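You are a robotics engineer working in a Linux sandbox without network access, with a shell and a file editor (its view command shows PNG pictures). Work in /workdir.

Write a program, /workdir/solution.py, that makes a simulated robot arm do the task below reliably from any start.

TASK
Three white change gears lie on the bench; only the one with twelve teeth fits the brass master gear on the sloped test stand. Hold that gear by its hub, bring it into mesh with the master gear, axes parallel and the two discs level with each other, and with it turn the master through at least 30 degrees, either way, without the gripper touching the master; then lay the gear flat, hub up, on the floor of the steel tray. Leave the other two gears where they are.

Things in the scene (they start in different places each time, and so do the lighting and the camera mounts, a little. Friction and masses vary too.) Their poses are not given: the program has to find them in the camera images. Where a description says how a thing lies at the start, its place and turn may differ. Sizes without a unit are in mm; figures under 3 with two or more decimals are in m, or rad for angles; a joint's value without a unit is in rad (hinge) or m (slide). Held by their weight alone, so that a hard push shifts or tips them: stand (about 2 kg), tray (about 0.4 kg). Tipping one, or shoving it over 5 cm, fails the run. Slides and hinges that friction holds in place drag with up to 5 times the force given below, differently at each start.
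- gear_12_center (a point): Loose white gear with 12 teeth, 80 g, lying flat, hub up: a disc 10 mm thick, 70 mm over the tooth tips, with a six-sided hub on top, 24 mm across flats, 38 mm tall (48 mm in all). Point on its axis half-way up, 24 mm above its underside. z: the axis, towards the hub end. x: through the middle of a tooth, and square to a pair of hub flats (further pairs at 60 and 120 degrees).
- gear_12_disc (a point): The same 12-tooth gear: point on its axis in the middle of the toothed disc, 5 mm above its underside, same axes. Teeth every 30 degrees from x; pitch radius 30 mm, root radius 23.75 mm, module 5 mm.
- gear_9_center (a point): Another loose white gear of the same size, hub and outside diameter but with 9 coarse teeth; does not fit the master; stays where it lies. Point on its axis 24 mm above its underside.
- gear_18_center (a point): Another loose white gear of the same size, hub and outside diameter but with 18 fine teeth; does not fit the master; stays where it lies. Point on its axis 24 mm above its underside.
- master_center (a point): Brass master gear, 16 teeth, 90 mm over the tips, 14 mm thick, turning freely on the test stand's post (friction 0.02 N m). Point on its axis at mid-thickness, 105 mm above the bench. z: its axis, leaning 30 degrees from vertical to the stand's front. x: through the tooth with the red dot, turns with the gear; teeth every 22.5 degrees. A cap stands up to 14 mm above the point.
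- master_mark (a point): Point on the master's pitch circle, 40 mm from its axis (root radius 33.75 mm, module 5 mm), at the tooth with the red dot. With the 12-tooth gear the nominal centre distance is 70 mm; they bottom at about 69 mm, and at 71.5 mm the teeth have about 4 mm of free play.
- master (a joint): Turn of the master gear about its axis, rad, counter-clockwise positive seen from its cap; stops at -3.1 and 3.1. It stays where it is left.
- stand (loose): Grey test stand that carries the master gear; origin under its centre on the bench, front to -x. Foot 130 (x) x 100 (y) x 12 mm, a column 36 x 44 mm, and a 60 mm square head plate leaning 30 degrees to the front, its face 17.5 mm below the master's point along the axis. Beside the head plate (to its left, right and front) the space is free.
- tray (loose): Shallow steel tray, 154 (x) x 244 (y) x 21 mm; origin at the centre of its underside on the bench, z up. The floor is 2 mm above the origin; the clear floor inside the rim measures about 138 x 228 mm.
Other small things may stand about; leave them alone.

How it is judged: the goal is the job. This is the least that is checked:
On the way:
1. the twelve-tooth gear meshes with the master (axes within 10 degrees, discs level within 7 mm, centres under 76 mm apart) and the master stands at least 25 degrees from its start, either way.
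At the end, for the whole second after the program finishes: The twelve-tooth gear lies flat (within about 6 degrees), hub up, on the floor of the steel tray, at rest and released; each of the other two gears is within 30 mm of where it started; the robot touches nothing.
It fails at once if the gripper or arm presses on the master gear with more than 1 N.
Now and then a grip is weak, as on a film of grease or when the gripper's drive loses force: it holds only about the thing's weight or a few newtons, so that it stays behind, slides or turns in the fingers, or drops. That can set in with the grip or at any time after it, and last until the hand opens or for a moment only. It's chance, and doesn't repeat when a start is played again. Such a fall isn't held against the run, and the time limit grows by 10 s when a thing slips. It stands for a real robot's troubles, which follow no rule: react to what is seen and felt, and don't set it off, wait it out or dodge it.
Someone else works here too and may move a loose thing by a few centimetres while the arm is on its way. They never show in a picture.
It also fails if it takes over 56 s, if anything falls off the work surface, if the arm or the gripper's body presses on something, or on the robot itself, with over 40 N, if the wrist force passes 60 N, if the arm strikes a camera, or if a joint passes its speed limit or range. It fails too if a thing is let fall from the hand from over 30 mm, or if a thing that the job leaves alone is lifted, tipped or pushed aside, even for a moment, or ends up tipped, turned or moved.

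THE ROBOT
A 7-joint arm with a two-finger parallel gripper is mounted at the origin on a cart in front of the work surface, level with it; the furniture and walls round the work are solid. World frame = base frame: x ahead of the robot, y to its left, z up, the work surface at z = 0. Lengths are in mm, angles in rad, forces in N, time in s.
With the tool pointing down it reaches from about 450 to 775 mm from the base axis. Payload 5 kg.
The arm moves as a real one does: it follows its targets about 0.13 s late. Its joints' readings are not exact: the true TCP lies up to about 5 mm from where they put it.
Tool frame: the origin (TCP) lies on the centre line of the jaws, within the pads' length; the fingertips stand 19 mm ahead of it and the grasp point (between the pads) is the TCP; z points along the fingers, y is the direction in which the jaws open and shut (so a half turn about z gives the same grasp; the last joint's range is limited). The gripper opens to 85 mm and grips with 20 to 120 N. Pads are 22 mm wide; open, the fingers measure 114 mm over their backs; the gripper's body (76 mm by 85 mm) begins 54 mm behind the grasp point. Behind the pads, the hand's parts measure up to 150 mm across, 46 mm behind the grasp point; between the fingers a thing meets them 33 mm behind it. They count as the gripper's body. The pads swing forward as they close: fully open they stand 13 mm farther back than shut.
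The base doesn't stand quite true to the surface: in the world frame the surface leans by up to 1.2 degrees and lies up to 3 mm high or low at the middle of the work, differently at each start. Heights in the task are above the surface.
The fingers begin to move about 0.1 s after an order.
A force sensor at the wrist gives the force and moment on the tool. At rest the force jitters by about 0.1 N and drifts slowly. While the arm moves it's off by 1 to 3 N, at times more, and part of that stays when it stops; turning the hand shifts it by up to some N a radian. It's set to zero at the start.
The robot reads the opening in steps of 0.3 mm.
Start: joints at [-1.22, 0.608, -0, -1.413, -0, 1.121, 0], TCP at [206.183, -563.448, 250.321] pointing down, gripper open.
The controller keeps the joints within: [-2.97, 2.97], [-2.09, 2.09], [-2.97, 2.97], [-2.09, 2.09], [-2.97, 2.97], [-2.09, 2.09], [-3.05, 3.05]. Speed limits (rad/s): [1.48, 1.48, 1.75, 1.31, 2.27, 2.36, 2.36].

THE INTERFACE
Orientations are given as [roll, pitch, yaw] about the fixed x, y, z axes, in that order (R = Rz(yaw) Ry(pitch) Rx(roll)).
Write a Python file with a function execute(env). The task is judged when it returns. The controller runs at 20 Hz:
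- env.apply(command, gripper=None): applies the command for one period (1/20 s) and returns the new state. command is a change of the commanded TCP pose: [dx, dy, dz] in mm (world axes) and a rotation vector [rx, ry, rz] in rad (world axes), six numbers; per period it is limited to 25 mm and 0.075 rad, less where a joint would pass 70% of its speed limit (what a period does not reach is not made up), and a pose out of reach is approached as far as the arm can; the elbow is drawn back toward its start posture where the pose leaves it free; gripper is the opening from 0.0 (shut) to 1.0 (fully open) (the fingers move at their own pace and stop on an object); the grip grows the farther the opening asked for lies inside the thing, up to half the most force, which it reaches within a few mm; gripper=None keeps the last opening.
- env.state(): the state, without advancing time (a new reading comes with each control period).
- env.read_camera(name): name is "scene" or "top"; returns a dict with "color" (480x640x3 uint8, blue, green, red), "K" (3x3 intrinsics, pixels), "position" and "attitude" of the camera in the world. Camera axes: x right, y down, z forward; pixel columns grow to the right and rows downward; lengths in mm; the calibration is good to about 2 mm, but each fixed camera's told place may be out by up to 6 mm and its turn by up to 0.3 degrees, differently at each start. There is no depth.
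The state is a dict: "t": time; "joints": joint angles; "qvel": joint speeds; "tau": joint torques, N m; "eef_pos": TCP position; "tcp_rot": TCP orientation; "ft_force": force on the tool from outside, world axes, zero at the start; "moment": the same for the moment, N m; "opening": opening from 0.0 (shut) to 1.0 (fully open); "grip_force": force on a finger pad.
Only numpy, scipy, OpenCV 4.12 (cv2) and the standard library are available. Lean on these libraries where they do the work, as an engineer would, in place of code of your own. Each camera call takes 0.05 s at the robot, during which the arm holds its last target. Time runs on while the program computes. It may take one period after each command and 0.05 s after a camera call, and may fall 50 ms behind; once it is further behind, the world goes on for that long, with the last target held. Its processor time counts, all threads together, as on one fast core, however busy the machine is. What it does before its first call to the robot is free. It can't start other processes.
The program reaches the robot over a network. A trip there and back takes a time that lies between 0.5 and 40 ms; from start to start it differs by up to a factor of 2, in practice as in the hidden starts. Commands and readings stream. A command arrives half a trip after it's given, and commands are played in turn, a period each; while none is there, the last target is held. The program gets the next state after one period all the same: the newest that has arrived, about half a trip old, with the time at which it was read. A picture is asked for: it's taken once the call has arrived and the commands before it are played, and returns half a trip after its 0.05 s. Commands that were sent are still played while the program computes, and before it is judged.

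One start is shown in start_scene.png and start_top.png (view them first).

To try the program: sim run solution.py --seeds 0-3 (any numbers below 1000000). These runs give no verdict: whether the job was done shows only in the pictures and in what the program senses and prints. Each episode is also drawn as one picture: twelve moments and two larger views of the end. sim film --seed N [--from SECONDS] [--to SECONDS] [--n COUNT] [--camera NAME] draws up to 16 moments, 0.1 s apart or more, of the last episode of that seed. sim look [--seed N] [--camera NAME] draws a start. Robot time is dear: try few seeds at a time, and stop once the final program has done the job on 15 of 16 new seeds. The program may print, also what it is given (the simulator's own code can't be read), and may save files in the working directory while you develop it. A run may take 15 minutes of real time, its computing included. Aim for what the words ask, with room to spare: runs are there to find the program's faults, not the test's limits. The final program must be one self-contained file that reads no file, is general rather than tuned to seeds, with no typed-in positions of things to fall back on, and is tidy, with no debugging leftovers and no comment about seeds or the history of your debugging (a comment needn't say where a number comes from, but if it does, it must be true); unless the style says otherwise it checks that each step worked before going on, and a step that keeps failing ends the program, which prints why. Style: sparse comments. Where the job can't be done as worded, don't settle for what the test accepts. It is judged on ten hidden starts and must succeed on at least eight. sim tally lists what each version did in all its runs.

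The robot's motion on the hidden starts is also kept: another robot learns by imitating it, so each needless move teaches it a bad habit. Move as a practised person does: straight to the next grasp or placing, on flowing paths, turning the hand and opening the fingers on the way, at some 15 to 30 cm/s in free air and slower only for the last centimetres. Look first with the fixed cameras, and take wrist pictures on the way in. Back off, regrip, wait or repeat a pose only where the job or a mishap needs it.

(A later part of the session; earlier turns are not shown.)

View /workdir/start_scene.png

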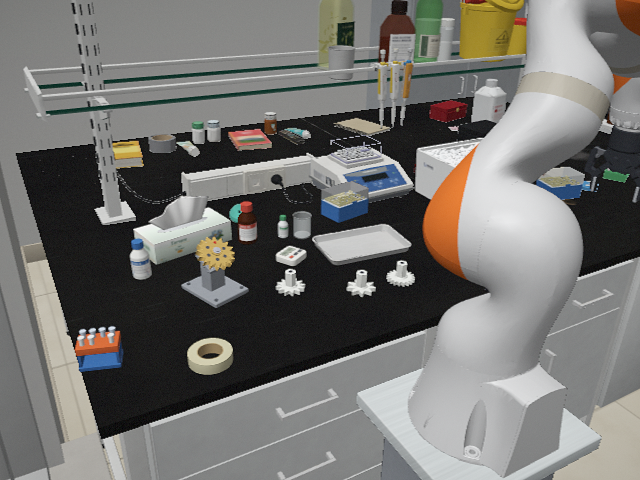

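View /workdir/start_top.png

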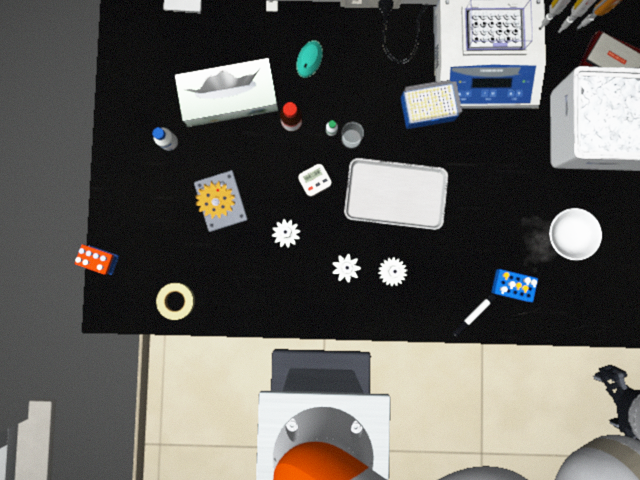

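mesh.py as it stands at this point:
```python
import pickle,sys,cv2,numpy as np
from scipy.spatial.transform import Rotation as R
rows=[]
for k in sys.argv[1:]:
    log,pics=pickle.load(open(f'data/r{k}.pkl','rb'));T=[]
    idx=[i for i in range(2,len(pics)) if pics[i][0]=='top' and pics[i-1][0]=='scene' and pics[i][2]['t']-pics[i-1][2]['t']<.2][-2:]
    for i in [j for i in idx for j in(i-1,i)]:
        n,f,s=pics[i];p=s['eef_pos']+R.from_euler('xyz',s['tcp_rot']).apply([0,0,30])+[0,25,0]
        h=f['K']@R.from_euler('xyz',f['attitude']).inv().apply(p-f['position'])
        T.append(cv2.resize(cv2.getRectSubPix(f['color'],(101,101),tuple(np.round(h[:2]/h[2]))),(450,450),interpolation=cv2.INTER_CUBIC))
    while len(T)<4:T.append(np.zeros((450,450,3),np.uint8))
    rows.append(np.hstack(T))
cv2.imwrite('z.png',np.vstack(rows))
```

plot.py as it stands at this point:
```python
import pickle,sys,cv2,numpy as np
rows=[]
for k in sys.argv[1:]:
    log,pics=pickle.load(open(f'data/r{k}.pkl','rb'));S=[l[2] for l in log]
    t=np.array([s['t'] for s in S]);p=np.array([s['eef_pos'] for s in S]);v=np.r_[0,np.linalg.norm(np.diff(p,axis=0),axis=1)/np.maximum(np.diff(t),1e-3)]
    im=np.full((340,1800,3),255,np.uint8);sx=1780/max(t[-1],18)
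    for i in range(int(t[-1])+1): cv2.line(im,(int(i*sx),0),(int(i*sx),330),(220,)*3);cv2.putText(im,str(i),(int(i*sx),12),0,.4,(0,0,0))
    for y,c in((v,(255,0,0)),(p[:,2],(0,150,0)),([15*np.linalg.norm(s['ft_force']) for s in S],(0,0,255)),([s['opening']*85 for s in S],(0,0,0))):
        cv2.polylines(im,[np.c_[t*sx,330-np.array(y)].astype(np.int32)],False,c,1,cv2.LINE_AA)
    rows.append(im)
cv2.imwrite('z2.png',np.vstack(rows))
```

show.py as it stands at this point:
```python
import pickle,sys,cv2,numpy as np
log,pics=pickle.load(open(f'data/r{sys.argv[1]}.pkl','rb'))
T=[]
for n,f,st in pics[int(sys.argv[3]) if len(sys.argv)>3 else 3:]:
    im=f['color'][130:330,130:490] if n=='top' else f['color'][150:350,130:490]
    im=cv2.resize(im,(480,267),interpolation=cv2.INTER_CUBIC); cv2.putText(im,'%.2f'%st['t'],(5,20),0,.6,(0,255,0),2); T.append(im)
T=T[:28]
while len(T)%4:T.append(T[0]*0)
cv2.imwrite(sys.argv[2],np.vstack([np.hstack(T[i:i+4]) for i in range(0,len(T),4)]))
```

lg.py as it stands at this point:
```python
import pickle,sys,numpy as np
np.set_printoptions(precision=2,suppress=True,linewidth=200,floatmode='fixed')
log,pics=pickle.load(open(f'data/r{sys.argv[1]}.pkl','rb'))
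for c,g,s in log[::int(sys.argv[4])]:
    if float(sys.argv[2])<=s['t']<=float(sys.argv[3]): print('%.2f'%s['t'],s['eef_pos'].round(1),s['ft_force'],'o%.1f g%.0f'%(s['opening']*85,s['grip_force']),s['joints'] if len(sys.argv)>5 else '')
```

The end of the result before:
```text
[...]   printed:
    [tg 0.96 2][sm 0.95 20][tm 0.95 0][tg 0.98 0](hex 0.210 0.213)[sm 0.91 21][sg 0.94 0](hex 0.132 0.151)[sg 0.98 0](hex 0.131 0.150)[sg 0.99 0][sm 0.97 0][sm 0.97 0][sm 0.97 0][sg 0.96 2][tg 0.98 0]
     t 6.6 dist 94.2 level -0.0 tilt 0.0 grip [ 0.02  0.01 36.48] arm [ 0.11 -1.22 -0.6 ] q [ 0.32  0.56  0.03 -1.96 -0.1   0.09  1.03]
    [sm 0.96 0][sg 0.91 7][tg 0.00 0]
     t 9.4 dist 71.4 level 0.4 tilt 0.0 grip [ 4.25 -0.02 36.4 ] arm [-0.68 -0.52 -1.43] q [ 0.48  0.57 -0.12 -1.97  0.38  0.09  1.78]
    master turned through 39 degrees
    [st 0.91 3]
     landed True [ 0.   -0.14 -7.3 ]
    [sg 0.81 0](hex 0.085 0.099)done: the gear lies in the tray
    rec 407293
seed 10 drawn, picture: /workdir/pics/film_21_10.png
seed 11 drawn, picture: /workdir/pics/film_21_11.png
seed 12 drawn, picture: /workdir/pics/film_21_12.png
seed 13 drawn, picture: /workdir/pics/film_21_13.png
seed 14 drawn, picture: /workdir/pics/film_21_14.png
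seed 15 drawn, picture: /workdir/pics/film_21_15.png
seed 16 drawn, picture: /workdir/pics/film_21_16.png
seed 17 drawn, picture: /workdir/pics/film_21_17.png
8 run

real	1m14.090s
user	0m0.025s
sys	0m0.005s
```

```bash
cd /workdir; python3 mesh.py 378809 425668 382724; python3 plot.py 382724 434583 393723 378809; python3 show.py 378809 z3.png 0
```

View /workdir/z.png

View /workdir/z2.png

View /workdir/pics/film_21_11.png

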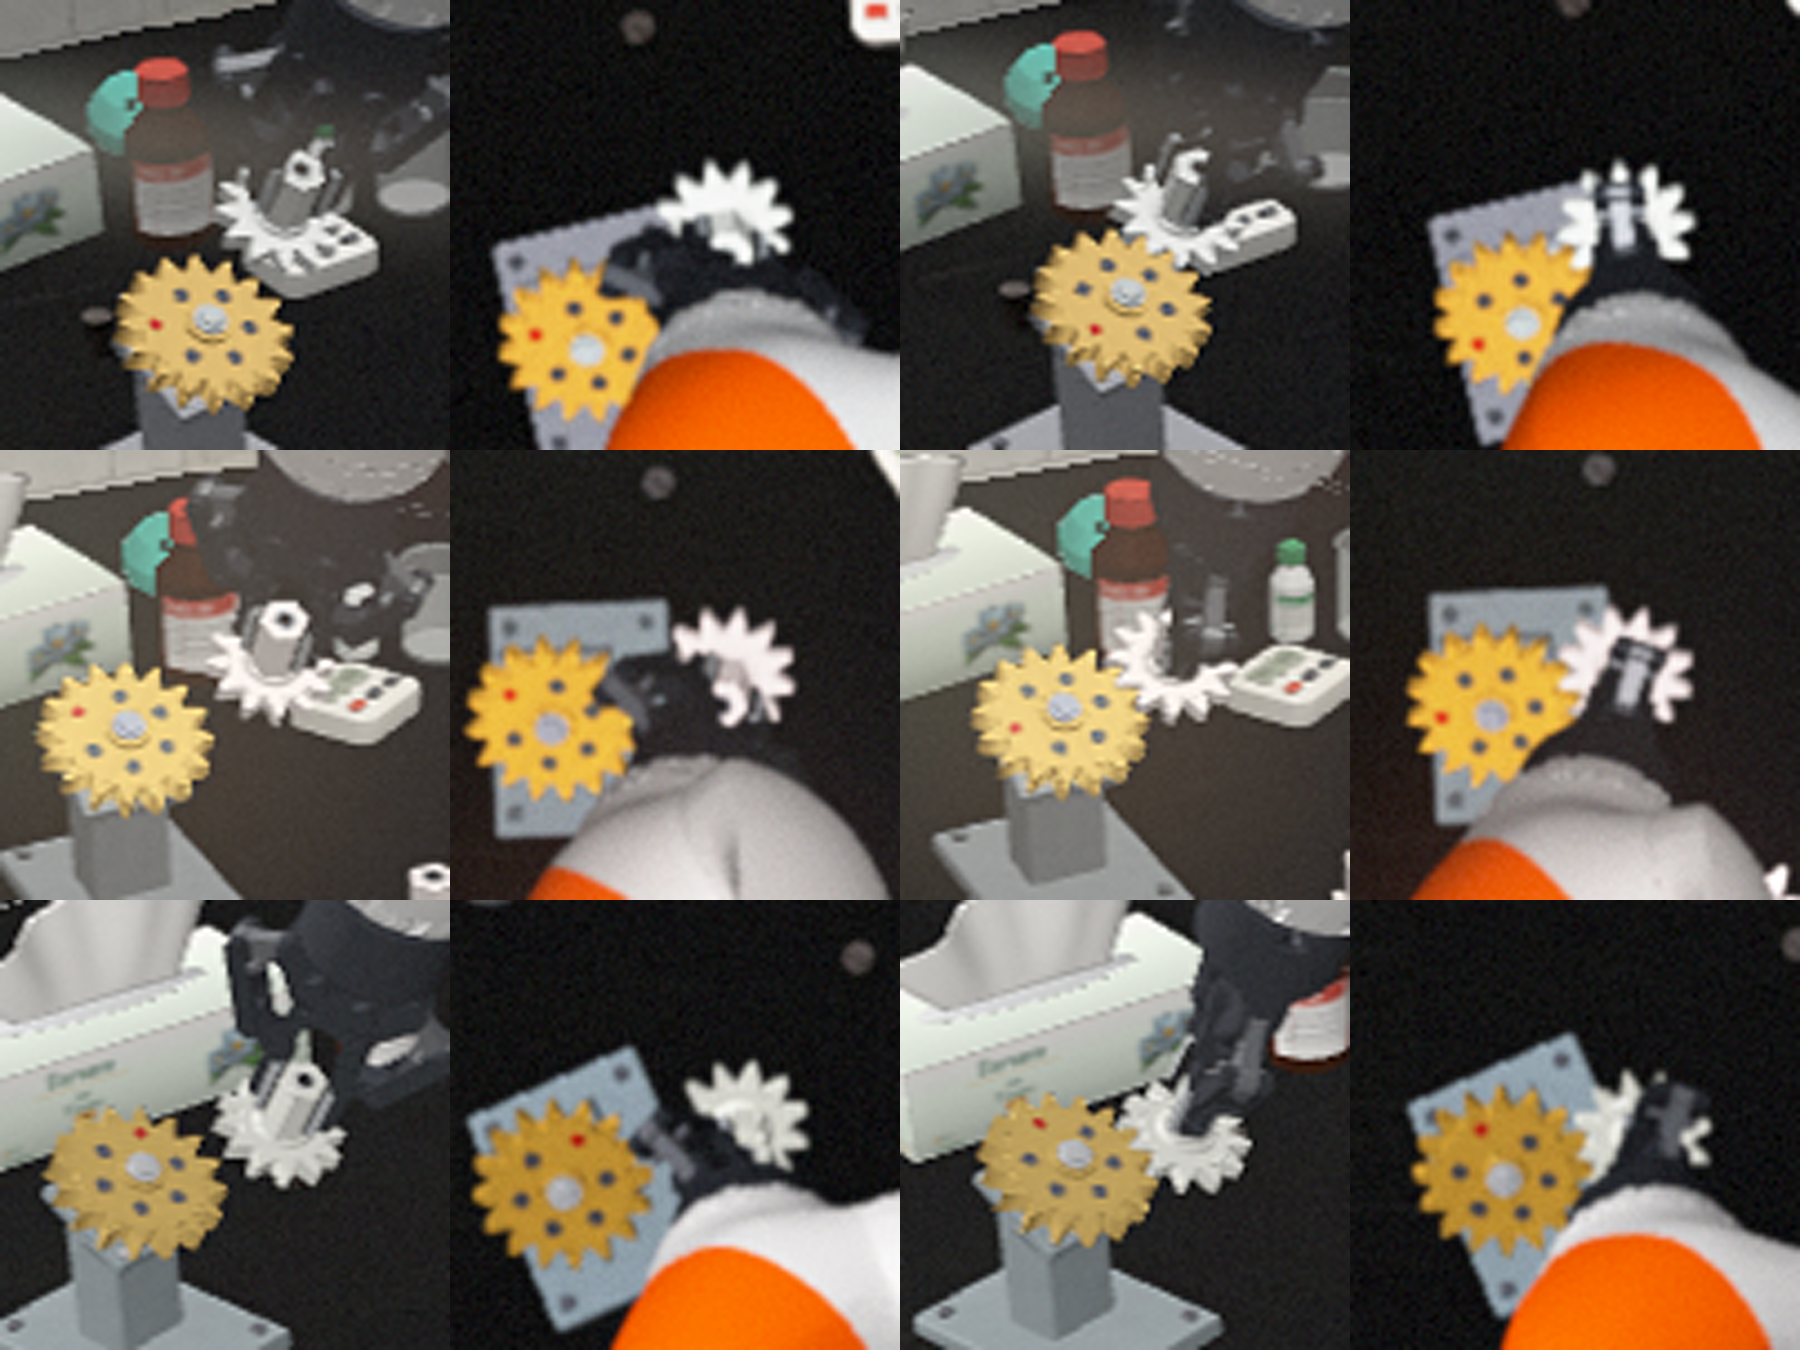

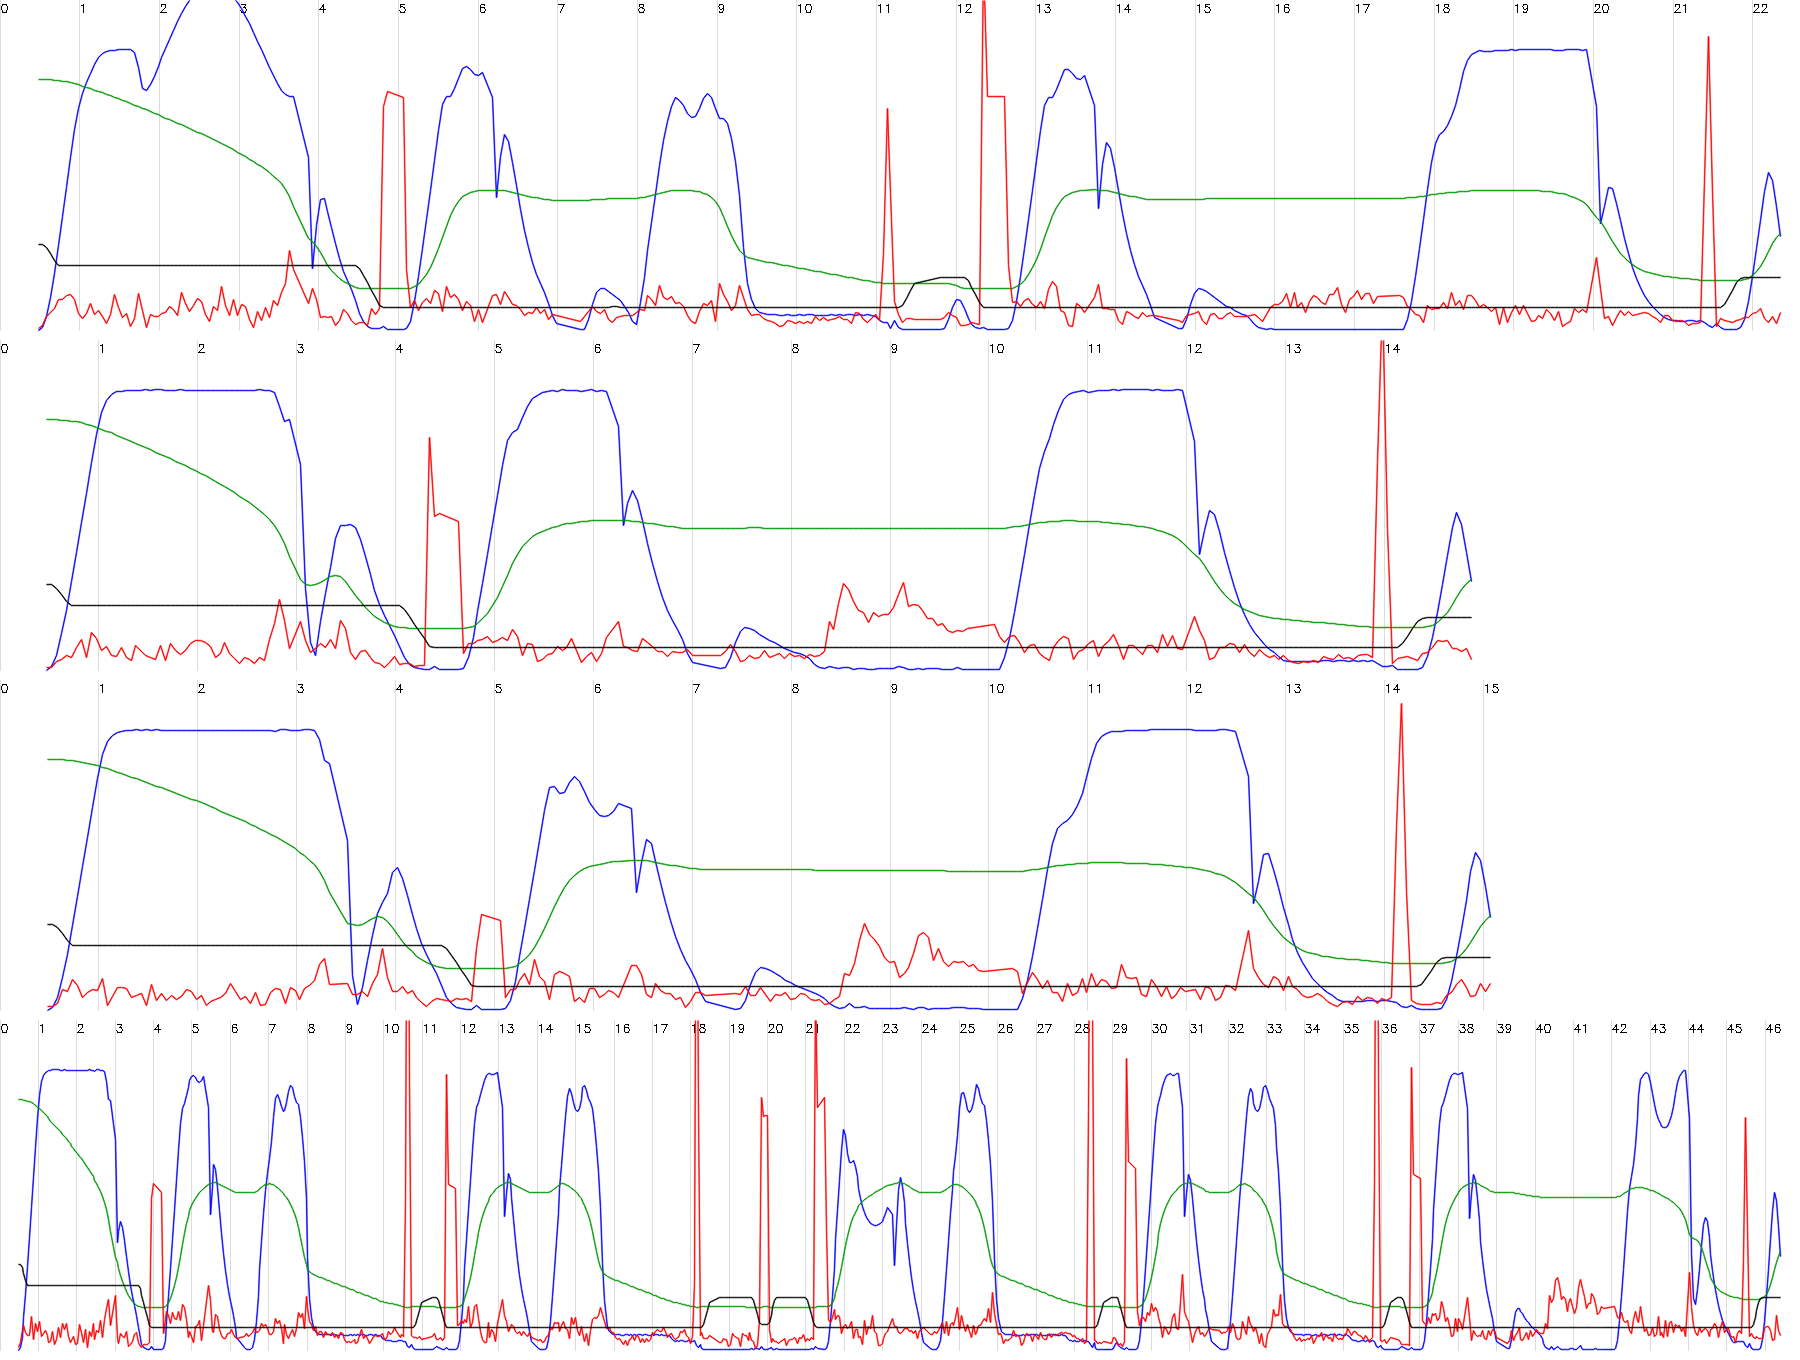

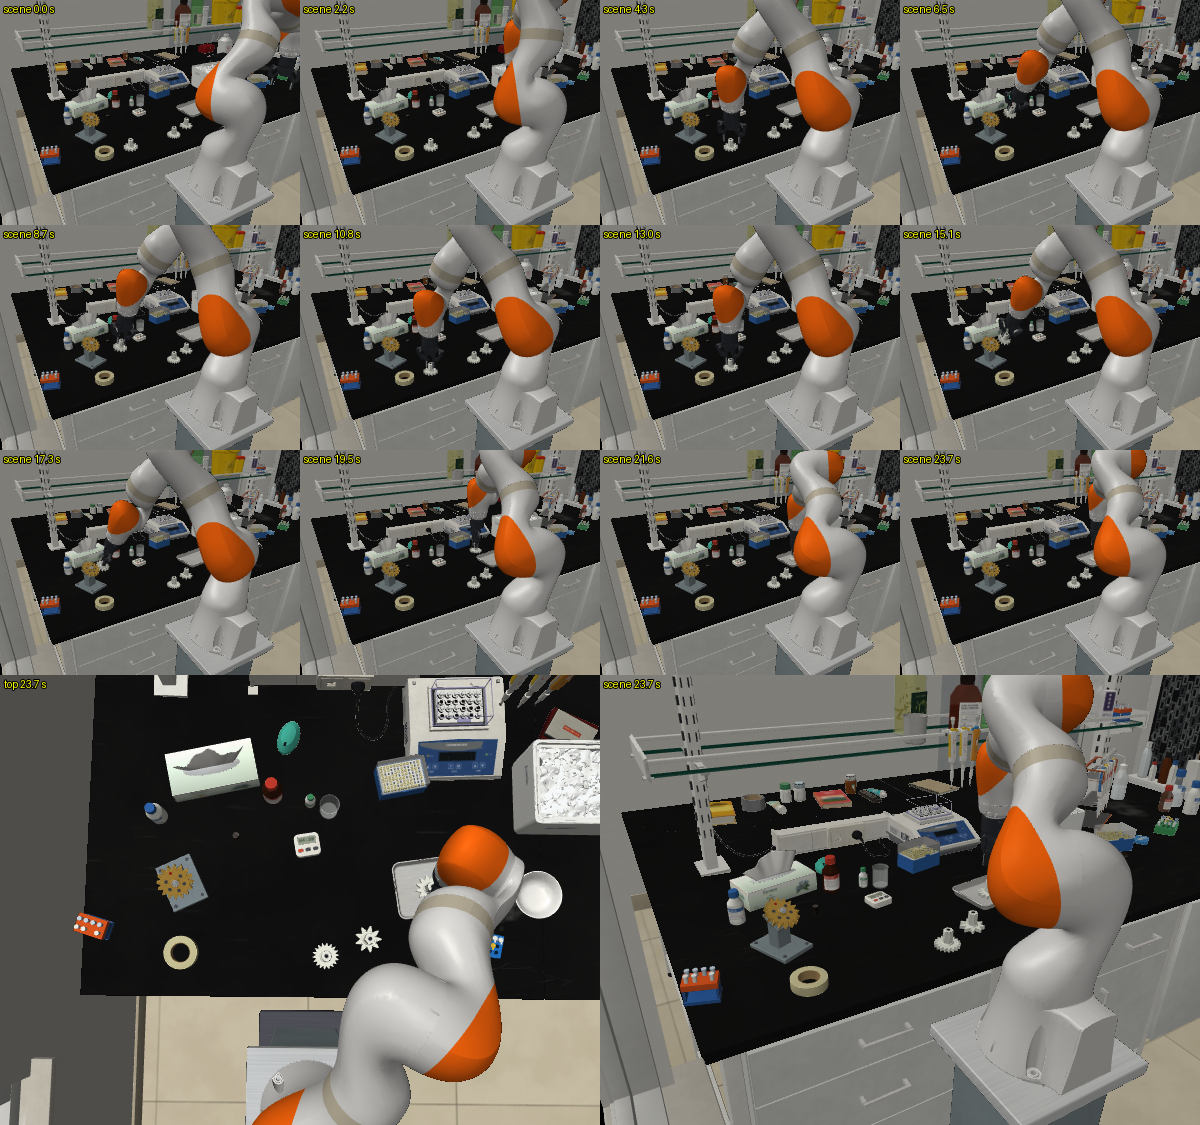

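```bash
cd /workdir; cat > t4.py <<'E'
import pickle,glob
exec(open('solution.py').read())
np.set_printoptions(precision=3,suppress=True,linewidth=170)
class E:
    def __init__(s,p): s.p=p;s.i=0
    def state(s): return s.p[max(s.i-1,0)][2]
    def read_camera(s,n): s.i+=1; return s.p[s.i-1][1]
def hubfit(view,pose,base):
    w=Window(view,GEAR,base);im=w.image();L=w.render(pose);cover=L[...,:2].sum(-1)
    L0=w.render(base);near=ndimage.binary_dilation(L0[...,:2].sum(-1)>.1,iterations=1)
    behind=im[tuple(ndimage.distance_transform_edt(near,return_distances=False,return_indices=True))]
    m=np.zeros(im.shape,np.uint8);cv2.fillConvexPoly(m,cv2.convexHull(w.vertices(base.place(np.r_[at_height(ring(17,12),7),at_height(ring(17,12),44)]))),1,shift=4)
    u=(m>0)&w.usable(base);B=L[u];t=(im-(1-cover)*behind)[u]
    e=t-B@np.linalg.lstsq(B,t,rcond=1e-3)[0];return np.mean(np.log1p((e/25)**2))
T=[]
for f in sorted(glob.glob('data/r*.pkl')):
    log,pics=pickle.load(open(f,'rb'));e=E(pics);j=Job(e);e.i=1;v=j.look('scene');g=j.expected(v,j.pose('gear'))
    F=[refine(v,GEAR,g.spun(a),rounds=2) for a in(0,np.pi/6)]
    print(f,np.array([x[0] for x in F]),np.array([hubfit(v,x[1],g) for x in F]))
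    T.append(cv2.resize(Window(v,GEAR,g).image().astype(np.uint8),(400,400),interpolation=cv2.INTER_CUBIC))
while len(T)%4:T.append(T[0]*0)
cv2.imwrite('z.png',np.vstack([np.hstack(T[i:i+4]) for i in range(0,len(T),4)]))
E
python3 t4.py; python3 lg.py 382724 7.4 11.3 3
```

View /workdir/z.png

```text
data/r378809.pkl [0.167 0.166] [0.291 0.338]
data/r379446.pkl [0.109 0.132] [0.216 0.342]
data/r382724.pkl [0.121 0.146] [0.178 0.308]
data/r391604.pkl [0.139 0.167] [0.234 0.394]
data/r393723.pkl [0.185 0.202] [0.303 0.374]
data/r403633.pkl [0.145 0.173] [0.248 0.402]
data/r407293.pkl [0.134 0.149] [0.19 0.28]
data/r417121.pkl [0.117 0.143] [0.178 0.285]
data/r420513.pkl [0.146 0.172] [0.275 0.383]
data/r425668.pkl [0.121 0.134] [0.159 0.211]
data/r434583.pkl [0.133 0.164] [0.245 0.413]
7.53 [576.60 251.20 130.60] [-0.42 -0.43 -0.93] o22.5 g59 
7.68 [574.50 256.50 131.20] [-0.35 -0.18 -0.29] o23.6 g13 
7.83 [573.00 260.50 131.50] [ 0.36 -0.14 -0.85] o22.5 g64 
7.98 [572.50 261.50 131.70] [-0.36  0.70 -0.87] o22.5 g64 
8.13 [571.70 253.80 133.70] [ 1.54  0.18 -1.73] o22.5 g64 
8.28 [559.30 238.50 137.00] [ 1.78 -2.31 -0.64] o22.5 g64 
8.43 [530.80 226.60 139.00] [-1.42 -1.41 -0.95] o22.5 g64 
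8.58 [497.20 220.30 139.60] [-0.74 -0.81 -1.09] o22.5 g64 
8.73 [465.20 217.00 138.90] [ 0.33 -0.08 -0.28] o22.5 g64 
8.88 [431.10 214.00 135.10] [ 1.14 -0.93  0.79] o22.5 g64 
9.03 [401.00 211.40 122.20] [-1.56 -1.21  2.36] o22.5 g64 
9.18 [389.70 210.30  94.40] [-0.06 -1.07 -0.68] o22.5 g64 
9.33 [388.00 209.90  75.20] [ 0.13  0.31 -2.11] o22.5 g64 
9.48 [388.00 210.00  70.30] [-0.05 -0.13 -1.01] o22.5 g64 
9.63 [388.00 210.00  67.80] [ 0.13  0.10 -0.60] o22.5 g64 
9.78 [388.00 210.00  65.50] [ 0.09  0.11 -0.17] o22.5 g64 
9.93 [388.00 210.00  63.30] [-0.56 -0.20 -0.07] o22.5 g64 
10.08 [388.00 210.00  61.00] [ 0.30  0.24 -0.23] o22.5 g64 
10.23 [388.00 210.00  58.80] [ 0.75 -0.50 -0.21] o22.5 g64 
10.38 [388.00 210.00  56.50] [ 0.15  0.18 -0.59] o22.5 g64 
10.53 [388.00 210.00  54.30] [ 0.43  0.30 -0.77] o22.5 g64 
10.68 [388.00 210.00  52.00] [ 0.29 -0.18 -0.30] o22.5 g64 
10.83 [388.00 210.00  49.80] [ 0.29 -0.13 -0.64] o22.5 g64 
10.98 [388.00 210.00  47.60] [ 0.49 -0.32 -0.82] o22.5 g64 
11.13 [388.00 210.10  46.40] [-4.02  1.68 14.09] o22.5 g66 
11.28 [388.10 210.00  47.00] [ 0.70 -0.72  0.18] o22.5 g64
```

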